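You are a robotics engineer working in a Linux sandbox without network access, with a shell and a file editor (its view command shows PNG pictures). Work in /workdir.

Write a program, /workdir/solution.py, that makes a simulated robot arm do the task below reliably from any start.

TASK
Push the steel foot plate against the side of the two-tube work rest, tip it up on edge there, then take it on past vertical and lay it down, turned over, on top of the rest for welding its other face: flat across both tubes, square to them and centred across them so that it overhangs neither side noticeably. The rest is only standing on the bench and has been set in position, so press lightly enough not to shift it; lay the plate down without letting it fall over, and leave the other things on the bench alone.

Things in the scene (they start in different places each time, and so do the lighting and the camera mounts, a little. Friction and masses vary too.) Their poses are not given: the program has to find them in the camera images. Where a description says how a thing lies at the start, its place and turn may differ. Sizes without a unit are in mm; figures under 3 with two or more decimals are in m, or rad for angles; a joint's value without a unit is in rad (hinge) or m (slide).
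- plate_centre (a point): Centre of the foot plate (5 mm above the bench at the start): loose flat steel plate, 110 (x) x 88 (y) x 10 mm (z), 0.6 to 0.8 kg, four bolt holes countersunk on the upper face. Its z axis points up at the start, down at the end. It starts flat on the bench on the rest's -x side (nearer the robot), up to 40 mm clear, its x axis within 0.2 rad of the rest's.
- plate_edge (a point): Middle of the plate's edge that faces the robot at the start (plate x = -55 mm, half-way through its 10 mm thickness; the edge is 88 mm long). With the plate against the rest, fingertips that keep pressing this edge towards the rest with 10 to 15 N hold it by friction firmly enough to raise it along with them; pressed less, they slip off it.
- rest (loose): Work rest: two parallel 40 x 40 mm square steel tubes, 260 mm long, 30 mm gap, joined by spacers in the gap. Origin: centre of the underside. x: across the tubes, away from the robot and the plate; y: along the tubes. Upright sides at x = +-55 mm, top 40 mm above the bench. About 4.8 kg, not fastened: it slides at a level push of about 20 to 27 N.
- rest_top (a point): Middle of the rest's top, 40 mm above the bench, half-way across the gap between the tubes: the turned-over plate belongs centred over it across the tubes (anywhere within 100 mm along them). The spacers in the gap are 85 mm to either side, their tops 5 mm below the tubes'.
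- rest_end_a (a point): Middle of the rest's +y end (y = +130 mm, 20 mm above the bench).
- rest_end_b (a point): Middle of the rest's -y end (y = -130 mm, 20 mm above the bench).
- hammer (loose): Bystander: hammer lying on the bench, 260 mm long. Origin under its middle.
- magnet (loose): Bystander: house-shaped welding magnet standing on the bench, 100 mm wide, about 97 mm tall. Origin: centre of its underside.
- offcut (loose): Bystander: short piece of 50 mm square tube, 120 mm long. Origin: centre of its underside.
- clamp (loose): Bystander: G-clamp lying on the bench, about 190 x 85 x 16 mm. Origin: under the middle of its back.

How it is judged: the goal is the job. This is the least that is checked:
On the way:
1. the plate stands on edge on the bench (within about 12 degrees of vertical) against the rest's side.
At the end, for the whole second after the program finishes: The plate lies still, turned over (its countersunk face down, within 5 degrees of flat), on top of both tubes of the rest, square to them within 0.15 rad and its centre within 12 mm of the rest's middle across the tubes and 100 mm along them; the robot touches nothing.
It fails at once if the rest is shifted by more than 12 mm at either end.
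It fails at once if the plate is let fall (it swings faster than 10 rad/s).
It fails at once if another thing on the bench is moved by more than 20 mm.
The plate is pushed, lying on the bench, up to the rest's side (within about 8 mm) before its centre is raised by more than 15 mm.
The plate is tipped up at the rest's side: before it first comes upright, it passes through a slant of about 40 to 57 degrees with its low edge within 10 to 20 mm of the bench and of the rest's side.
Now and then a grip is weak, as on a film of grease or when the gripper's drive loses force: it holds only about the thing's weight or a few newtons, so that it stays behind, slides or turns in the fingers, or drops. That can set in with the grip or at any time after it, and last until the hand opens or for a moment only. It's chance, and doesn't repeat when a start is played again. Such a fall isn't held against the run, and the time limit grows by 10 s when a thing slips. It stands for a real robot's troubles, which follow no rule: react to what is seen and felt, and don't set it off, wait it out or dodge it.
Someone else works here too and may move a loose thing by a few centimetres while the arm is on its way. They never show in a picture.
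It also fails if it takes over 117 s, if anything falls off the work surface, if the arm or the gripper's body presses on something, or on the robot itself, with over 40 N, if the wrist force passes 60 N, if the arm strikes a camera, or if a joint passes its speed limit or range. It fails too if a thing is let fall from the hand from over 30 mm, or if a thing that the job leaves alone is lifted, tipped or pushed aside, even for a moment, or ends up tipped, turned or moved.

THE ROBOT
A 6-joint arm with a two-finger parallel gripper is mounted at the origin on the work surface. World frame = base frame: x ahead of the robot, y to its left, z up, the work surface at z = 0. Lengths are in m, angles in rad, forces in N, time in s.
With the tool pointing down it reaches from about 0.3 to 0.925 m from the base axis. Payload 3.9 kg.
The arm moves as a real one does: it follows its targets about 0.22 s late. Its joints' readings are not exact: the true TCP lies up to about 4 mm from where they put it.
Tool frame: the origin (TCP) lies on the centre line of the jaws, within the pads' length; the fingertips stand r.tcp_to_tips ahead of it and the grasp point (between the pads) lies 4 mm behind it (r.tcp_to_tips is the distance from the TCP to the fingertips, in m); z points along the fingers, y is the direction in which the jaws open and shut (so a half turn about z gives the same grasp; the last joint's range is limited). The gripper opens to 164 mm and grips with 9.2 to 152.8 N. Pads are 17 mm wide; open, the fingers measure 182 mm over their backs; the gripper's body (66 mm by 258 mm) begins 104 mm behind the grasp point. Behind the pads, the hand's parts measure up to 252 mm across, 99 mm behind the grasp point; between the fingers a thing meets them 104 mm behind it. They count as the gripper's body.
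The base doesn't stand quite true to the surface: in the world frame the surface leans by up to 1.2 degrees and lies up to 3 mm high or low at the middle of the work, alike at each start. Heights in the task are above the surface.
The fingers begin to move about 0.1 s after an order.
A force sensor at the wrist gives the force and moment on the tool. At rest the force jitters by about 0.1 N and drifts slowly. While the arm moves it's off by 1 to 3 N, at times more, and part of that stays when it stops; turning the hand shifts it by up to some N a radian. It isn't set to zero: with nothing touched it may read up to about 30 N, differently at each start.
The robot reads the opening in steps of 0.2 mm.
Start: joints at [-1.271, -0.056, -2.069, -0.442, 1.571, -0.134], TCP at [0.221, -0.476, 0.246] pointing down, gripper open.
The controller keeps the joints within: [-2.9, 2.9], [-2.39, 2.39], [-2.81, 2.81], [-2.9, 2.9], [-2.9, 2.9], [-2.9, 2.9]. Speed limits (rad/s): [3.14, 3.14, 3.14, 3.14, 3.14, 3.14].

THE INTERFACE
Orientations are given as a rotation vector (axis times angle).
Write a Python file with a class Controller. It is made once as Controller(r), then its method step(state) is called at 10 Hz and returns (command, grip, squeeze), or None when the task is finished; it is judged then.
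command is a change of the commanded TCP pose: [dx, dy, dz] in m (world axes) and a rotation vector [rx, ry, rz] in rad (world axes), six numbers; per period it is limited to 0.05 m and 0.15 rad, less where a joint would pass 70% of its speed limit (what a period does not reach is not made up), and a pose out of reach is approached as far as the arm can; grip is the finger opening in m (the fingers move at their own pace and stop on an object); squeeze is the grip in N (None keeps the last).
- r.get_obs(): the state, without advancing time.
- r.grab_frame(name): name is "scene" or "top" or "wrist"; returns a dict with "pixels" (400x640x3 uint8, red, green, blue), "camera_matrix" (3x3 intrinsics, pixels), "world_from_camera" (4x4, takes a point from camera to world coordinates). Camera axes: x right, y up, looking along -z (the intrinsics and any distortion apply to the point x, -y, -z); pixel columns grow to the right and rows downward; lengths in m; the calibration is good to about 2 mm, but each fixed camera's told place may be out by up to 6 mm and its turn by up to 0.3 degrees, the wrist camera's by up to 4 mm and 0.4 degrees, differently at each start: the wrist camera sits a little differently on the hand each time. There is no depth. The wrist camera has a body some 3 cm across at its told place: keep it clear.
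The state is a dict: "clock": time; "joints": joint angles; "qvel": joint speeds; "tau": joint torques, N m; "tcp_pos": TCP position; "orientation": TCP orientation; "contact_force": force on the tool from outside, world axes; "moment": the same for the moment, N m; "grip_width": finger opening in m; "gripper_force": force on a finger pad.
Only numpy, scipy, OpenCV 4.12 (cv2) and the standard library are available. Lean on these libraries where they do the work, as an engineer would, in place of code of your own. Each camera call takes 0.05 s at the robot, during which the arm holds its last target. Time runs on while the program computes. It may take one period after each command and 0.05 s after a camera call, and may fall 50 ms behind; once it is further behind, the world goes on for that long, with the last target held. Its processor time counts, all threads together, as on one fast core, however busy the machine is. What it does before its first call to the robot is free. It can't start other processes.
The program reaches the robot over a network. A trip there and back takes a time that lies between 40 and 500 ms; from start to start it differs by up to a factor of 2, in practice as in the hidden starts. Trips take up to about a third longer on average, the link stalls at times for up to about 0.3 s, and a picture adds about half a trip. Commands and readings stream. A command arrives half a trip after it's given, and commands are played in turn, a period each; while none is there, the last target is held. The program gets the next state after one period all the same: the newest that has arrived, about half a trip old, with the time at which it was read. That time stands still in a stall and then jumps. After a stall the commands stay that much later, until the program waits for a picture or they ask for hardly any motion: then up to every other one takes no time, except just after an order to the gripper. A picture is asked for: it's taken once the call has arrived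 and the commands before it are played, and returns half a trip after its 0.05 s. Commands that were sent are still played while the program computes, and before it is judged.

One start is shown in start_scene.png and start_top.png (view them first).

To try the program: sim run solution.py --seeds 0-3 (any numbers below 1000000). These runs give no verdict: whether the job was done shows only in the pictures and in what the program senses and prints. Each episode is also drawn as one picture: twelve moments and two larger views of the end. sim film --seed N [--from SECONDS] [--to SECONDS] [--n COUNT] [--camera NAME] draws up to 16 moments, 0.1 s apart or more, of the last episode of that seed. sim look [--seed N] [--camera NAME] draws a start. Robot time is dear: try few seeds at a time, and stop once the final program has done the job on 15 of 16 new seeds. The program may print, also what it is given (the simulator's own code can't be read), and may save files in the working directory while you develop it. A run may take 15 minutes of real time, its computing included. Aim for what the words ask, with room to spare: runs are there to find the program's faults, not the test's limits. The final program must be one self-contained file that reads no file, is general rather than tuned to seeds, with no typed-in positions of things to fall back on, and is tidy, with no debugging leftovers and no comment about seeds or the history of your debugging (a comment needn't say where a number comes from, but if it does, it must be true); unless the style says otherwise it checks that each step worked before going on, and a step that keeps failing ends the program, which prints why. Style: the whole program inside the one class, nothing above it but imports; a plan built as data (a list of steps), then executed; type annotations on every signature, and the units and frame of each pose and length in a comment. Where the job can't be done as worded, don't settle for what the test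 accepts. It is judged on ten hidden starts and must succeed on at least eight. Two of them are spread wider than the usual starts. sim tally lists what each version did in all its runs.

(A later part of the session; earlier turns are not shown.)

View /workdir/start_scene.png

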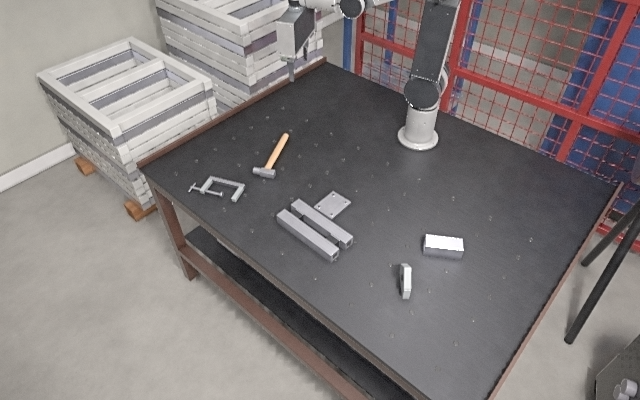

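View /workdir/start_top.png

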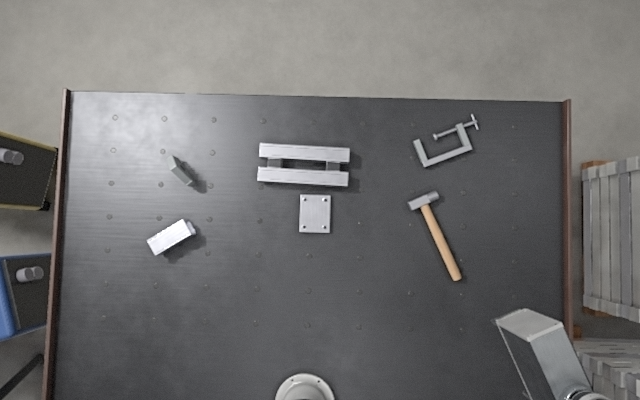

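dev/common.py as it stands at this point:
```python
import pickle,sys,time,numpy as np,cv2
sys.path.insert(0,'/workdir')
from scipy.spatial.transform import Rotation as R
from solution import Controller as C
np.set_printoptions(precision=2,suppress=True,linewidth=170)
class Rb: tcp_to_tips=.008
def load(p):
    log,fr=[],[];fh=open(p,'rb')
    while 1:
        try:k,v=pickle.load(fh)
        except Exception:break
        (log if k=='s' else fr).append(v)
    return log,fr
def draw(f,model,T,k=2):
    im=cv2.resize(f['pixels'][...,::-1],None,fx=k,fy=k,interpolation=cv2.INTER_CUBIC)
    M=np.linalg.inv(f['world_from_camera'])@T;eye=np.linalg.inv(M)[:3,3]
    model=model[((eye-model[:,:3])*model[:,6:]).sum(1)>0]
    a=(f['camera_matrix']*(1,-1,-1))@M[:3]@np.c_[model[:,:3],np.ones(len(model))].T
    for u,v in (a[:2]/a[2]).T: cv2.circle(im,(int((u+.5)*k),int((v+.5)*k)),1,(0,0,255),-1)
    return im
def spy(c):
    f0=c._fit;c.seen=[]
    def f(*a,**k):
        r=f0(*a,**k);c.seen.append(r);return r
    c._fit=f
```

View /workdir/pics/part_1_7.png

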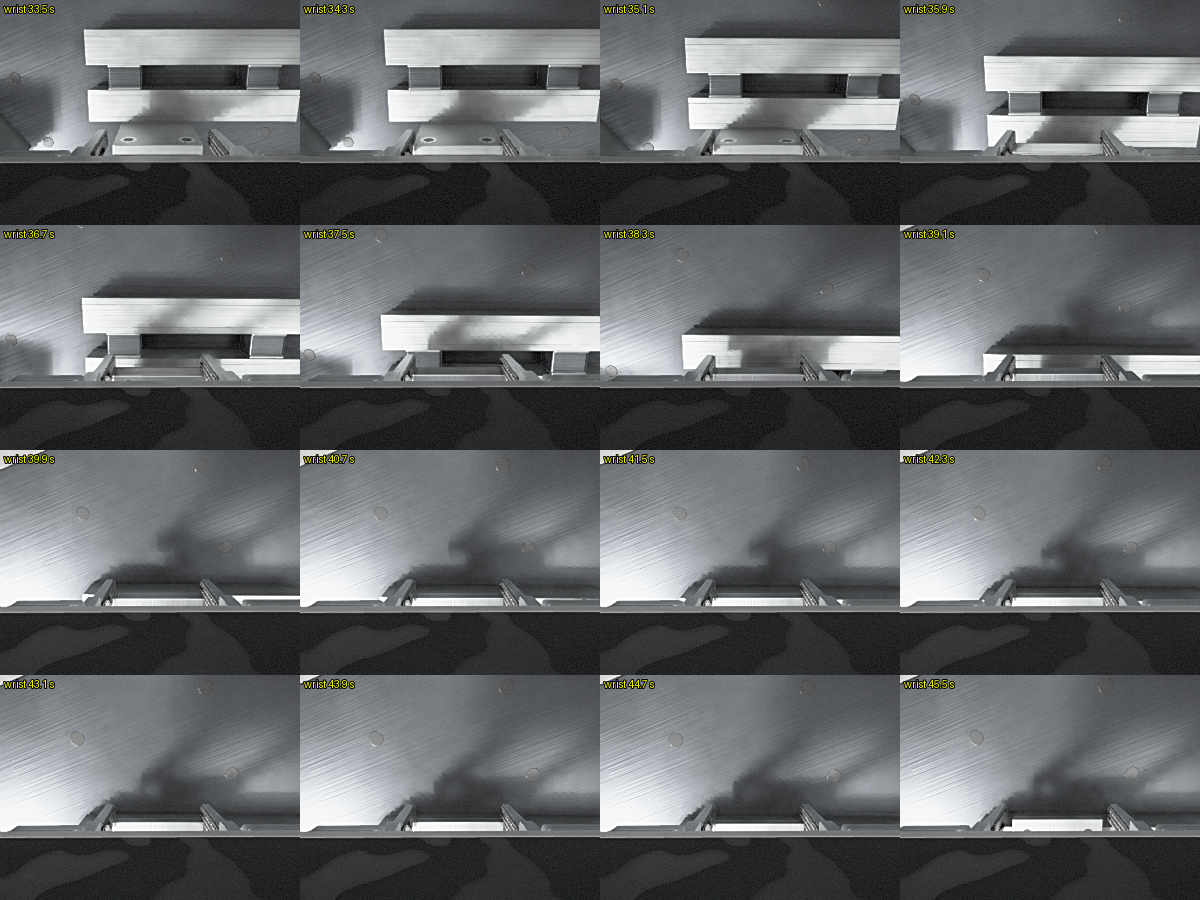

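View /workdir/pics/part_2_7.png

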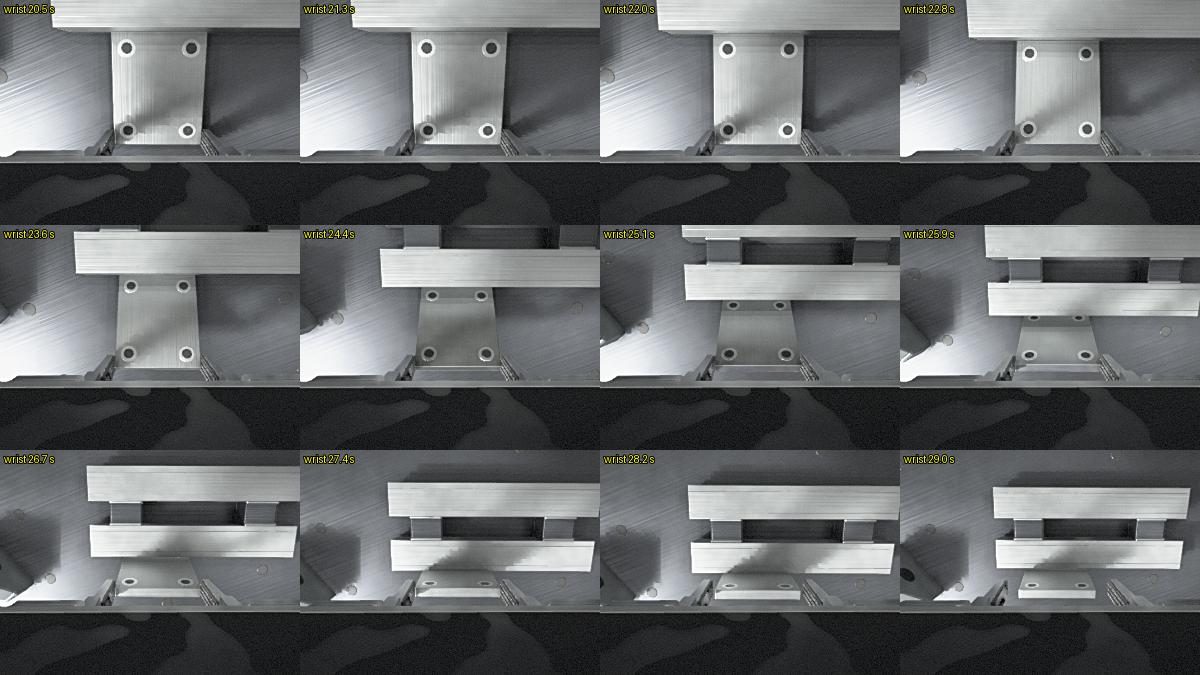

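```bash
cd /workdir; sim film --seed 7 --from 34.4 --to 36.8 --n 4 --camera wrist; sim film --seed 7 --from 37.2 --to 39.9 --n 4 --camera wrist;  sim film --seed 7 --from 41 --to 45 --n 4 --camera wrist; python3 - <<'E'
import cv2,numpy as np
out=[]
for i in (3,4,5):
    im=cv2.imread(f'/workdir/pics/part_{i}_7.png');print(im.shape);h,w=im.shape[0]//2,im.shape[1]//2
    for r in(0,1):
        for c in(0,1):
            t=im[r*h:(r+1)*h,c*w:(c+1)*w];out.append(cv2.resize(t[int(h*.55):int(h*.73),int(w*.3):int(w*.52)],None,fx=4,fy=4,interpolation=cv2.INTER_CUBIC))
cv2.imwrite('/workdir/dev/a.png',np.vstack([np.hstack(out[i:i+4]) for i in(0,4,8)]))
E
```

View /workdir/dev/a.png

```text
picture: /workdir/pics/part_3_7.png
picture: /workdir/pics/part_4_7.png
picture: /workdir/pics/part_5_7.png
(900, 1200, 3)
(900, 1200, 3)
(900, 1200, 3)
```

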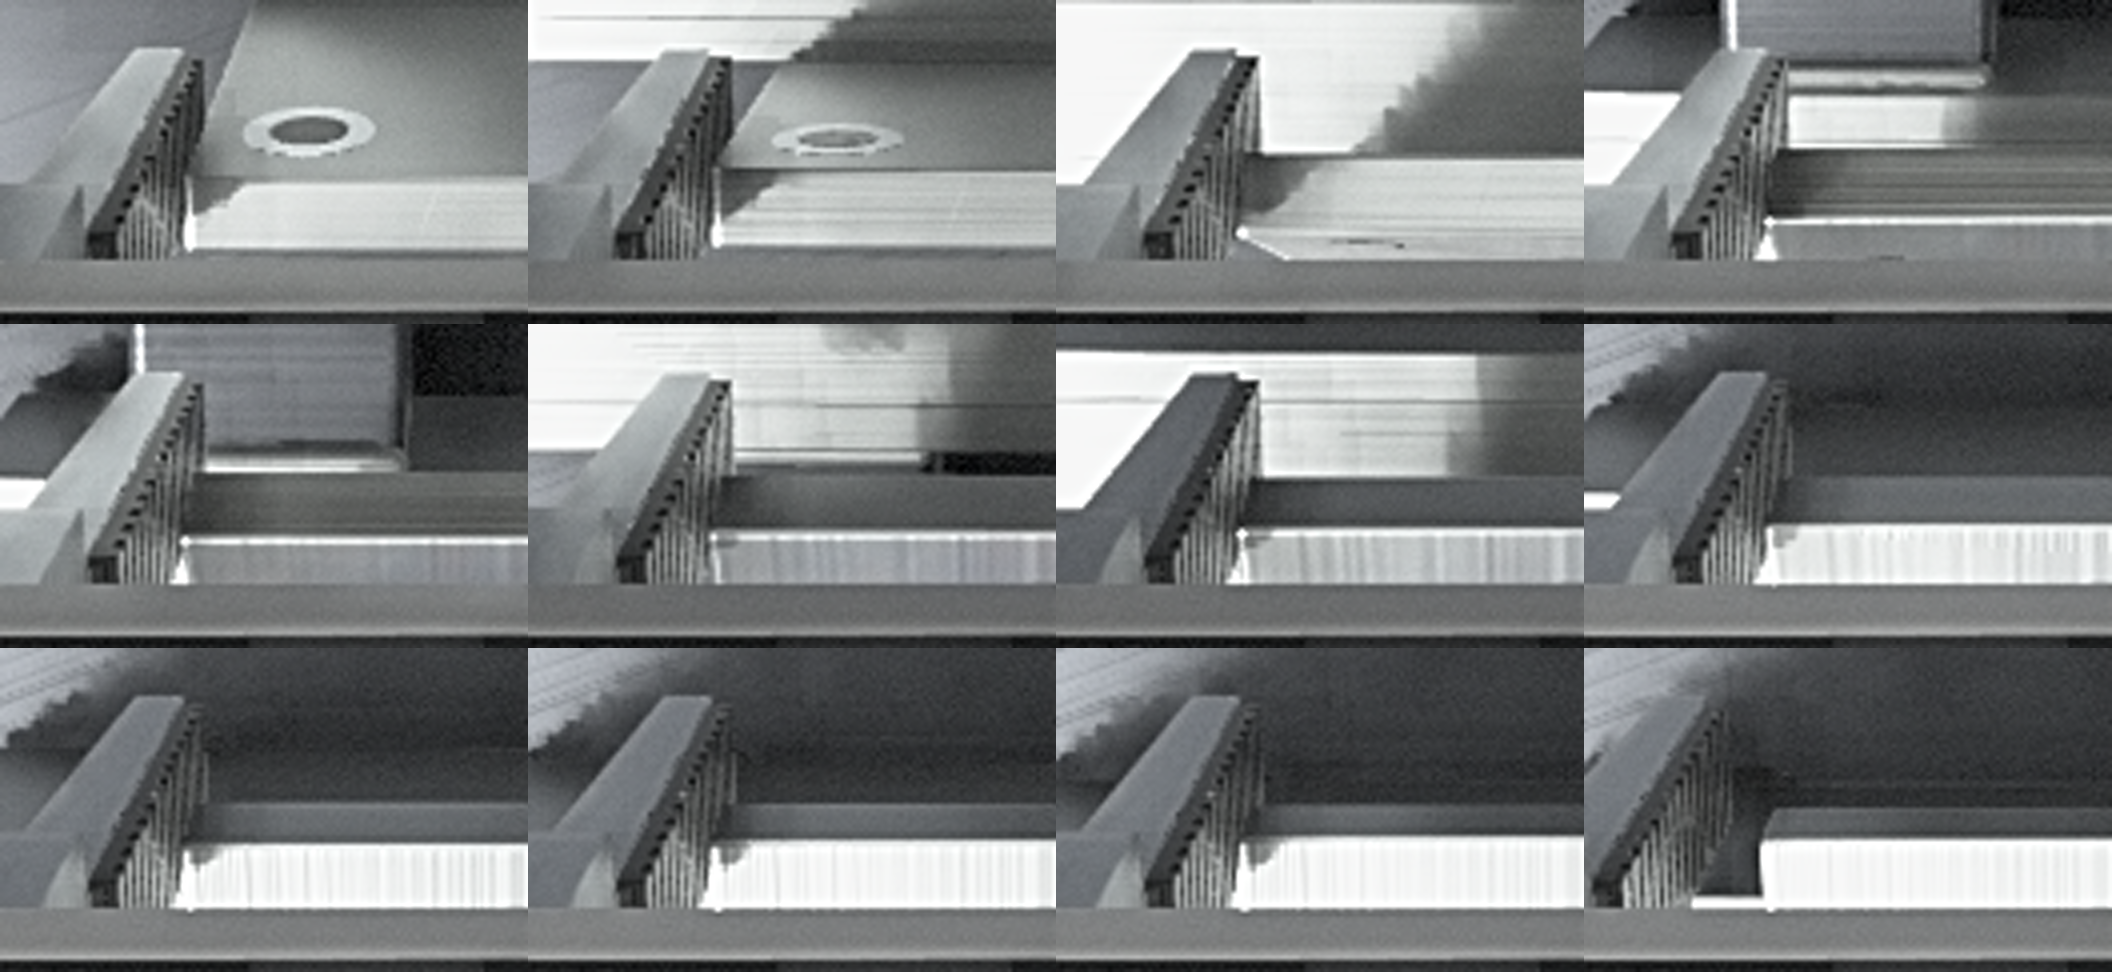

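```bash
cd /workdir; cat > dev/t2.py <<'E'
from common import *
import glob
log,fr=load(sorted(glob.glob('/workdir/dev/logs/*.pkl'))[-1])
c=C(Rb());spy(c);out=[]
for n,f,s,t in fr:
    if n=='fit' and s['lie']=='on edge':
        c.rest=s['rest'];c._sight_plate(f)
        for p,e in c.seen[2:]:
            print((np.linalg.inv(c.rest)@p)[:3],e);out.append(draw(f,c.plate_model,p,8)[1400:2100,2000:3200])
        out.append(cv2.resize(f['pixels'][...,::-1],None,fx=8,fy=8,interpolation=cv2.INTER_CUBIC)[1400:2100,2000:3200])
        for x in np.arange(-.068,-.056,.001): print(round(x,3),c._evidence(f,c._gradient(f,.7),c.plate_model,c.rest@c._pose(x,s['plate'][1,3]+np.array([-.001,0,.001]),.055,0,-np.pi/2)))
cv2.imwrite('/workdir/dev/a.png',np.vstack(out))
E
python3 dev/t2.py
```

View /workdir/dev/a.png

```text
[[ 0.    0.01 -1.   -0.06]
 [-0.    1.    0.01  0.05]
 [ 1.    0.    0.    0.06]] 8.964763641357422
[[ 0.04  0.01 -1.   -0.06]
 [-0.    1.    0.01  0.05]
 [ 1.    0.    0.04  0.06]] 9.478471755981445
-0.068 [-1.33 -1.59 -1.37]
-0.067 [-0.45 -0.37 -0.66]
-0.066 [-0.95 -0.25 -0.75]
-0.065 [-3.06 -2.43 -2.79]
-0.064 [-2.98 -2.4  -2.34]
-0.063 [-3.6  -2.71 -3.07]
-0.062 [-2.09 -1.09 -1.5 ]
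-0.061 [-0.58  0.53  0.15]
-0.06 [0.51 1.84 0.99]
-0.059 [1.46 2.86 1.65]
-0.058 [6.17 7.54 6.54]
-0.057 [6.86 8.63 7.51]
-0.056 [3.3  4.5  3.76]
```

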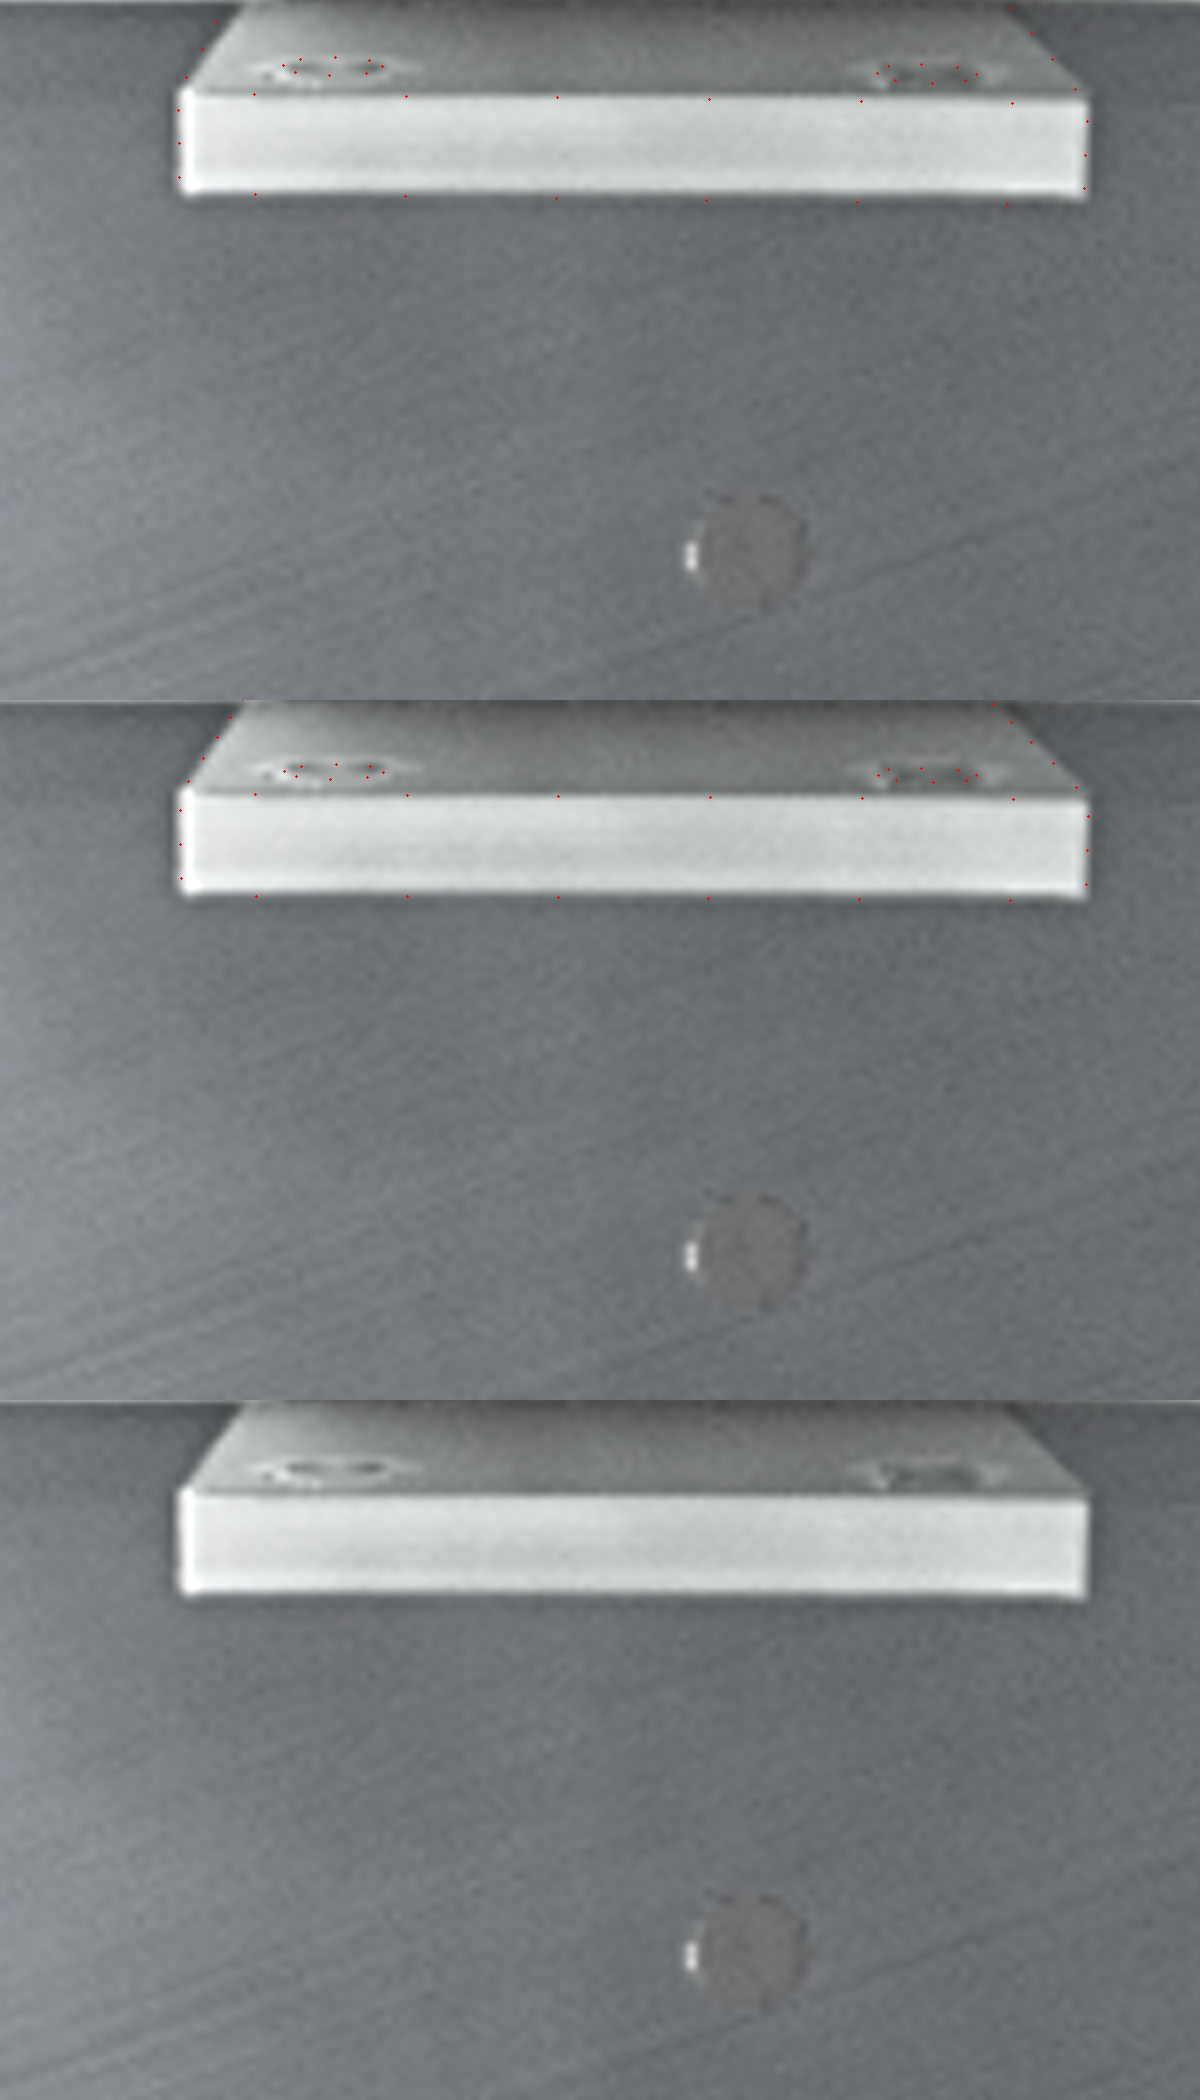

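```bash
cd /workdir; sim film --seed 7 --from 27.5 --to 29.0 --n 16 --camera wrist; sim film --seed 7 --from 29.6 --to 31.1 --n 16 --camera wrist; sim film --seed 7 --from 32.9 --to 34.4 --n 16 --camera wrist; python3 - <<'E'
import cv2,numpy as np
rows=[]
for i in (6,7,8):
    im=cv2.imread(f'/workdir/pics/part_{i}_7.png');h,w=im.shape[0]//4,im.shape[1]//4;out=[]
    for r in range(4):
        for c in range(4):
            t=im[r*h:(r+1)*h,c*w:(c+1)*w];out.append(cv2.resize(t[75:165,150:170],None,fx=6,fy=6,interpolation=cv2.INTER_CUBIC))
    rows.append(np.hstack(out))
cv2.imwrite('/workdir/dev/a.png',np.vstack(rows))
E
```

View /workdir/dev/a.png

```text
picture: /workdir/pics/part_6_7.png
picture: /workdir/pics/part_7_7.png
picture: /workdir/pics/part_8_7.png
```

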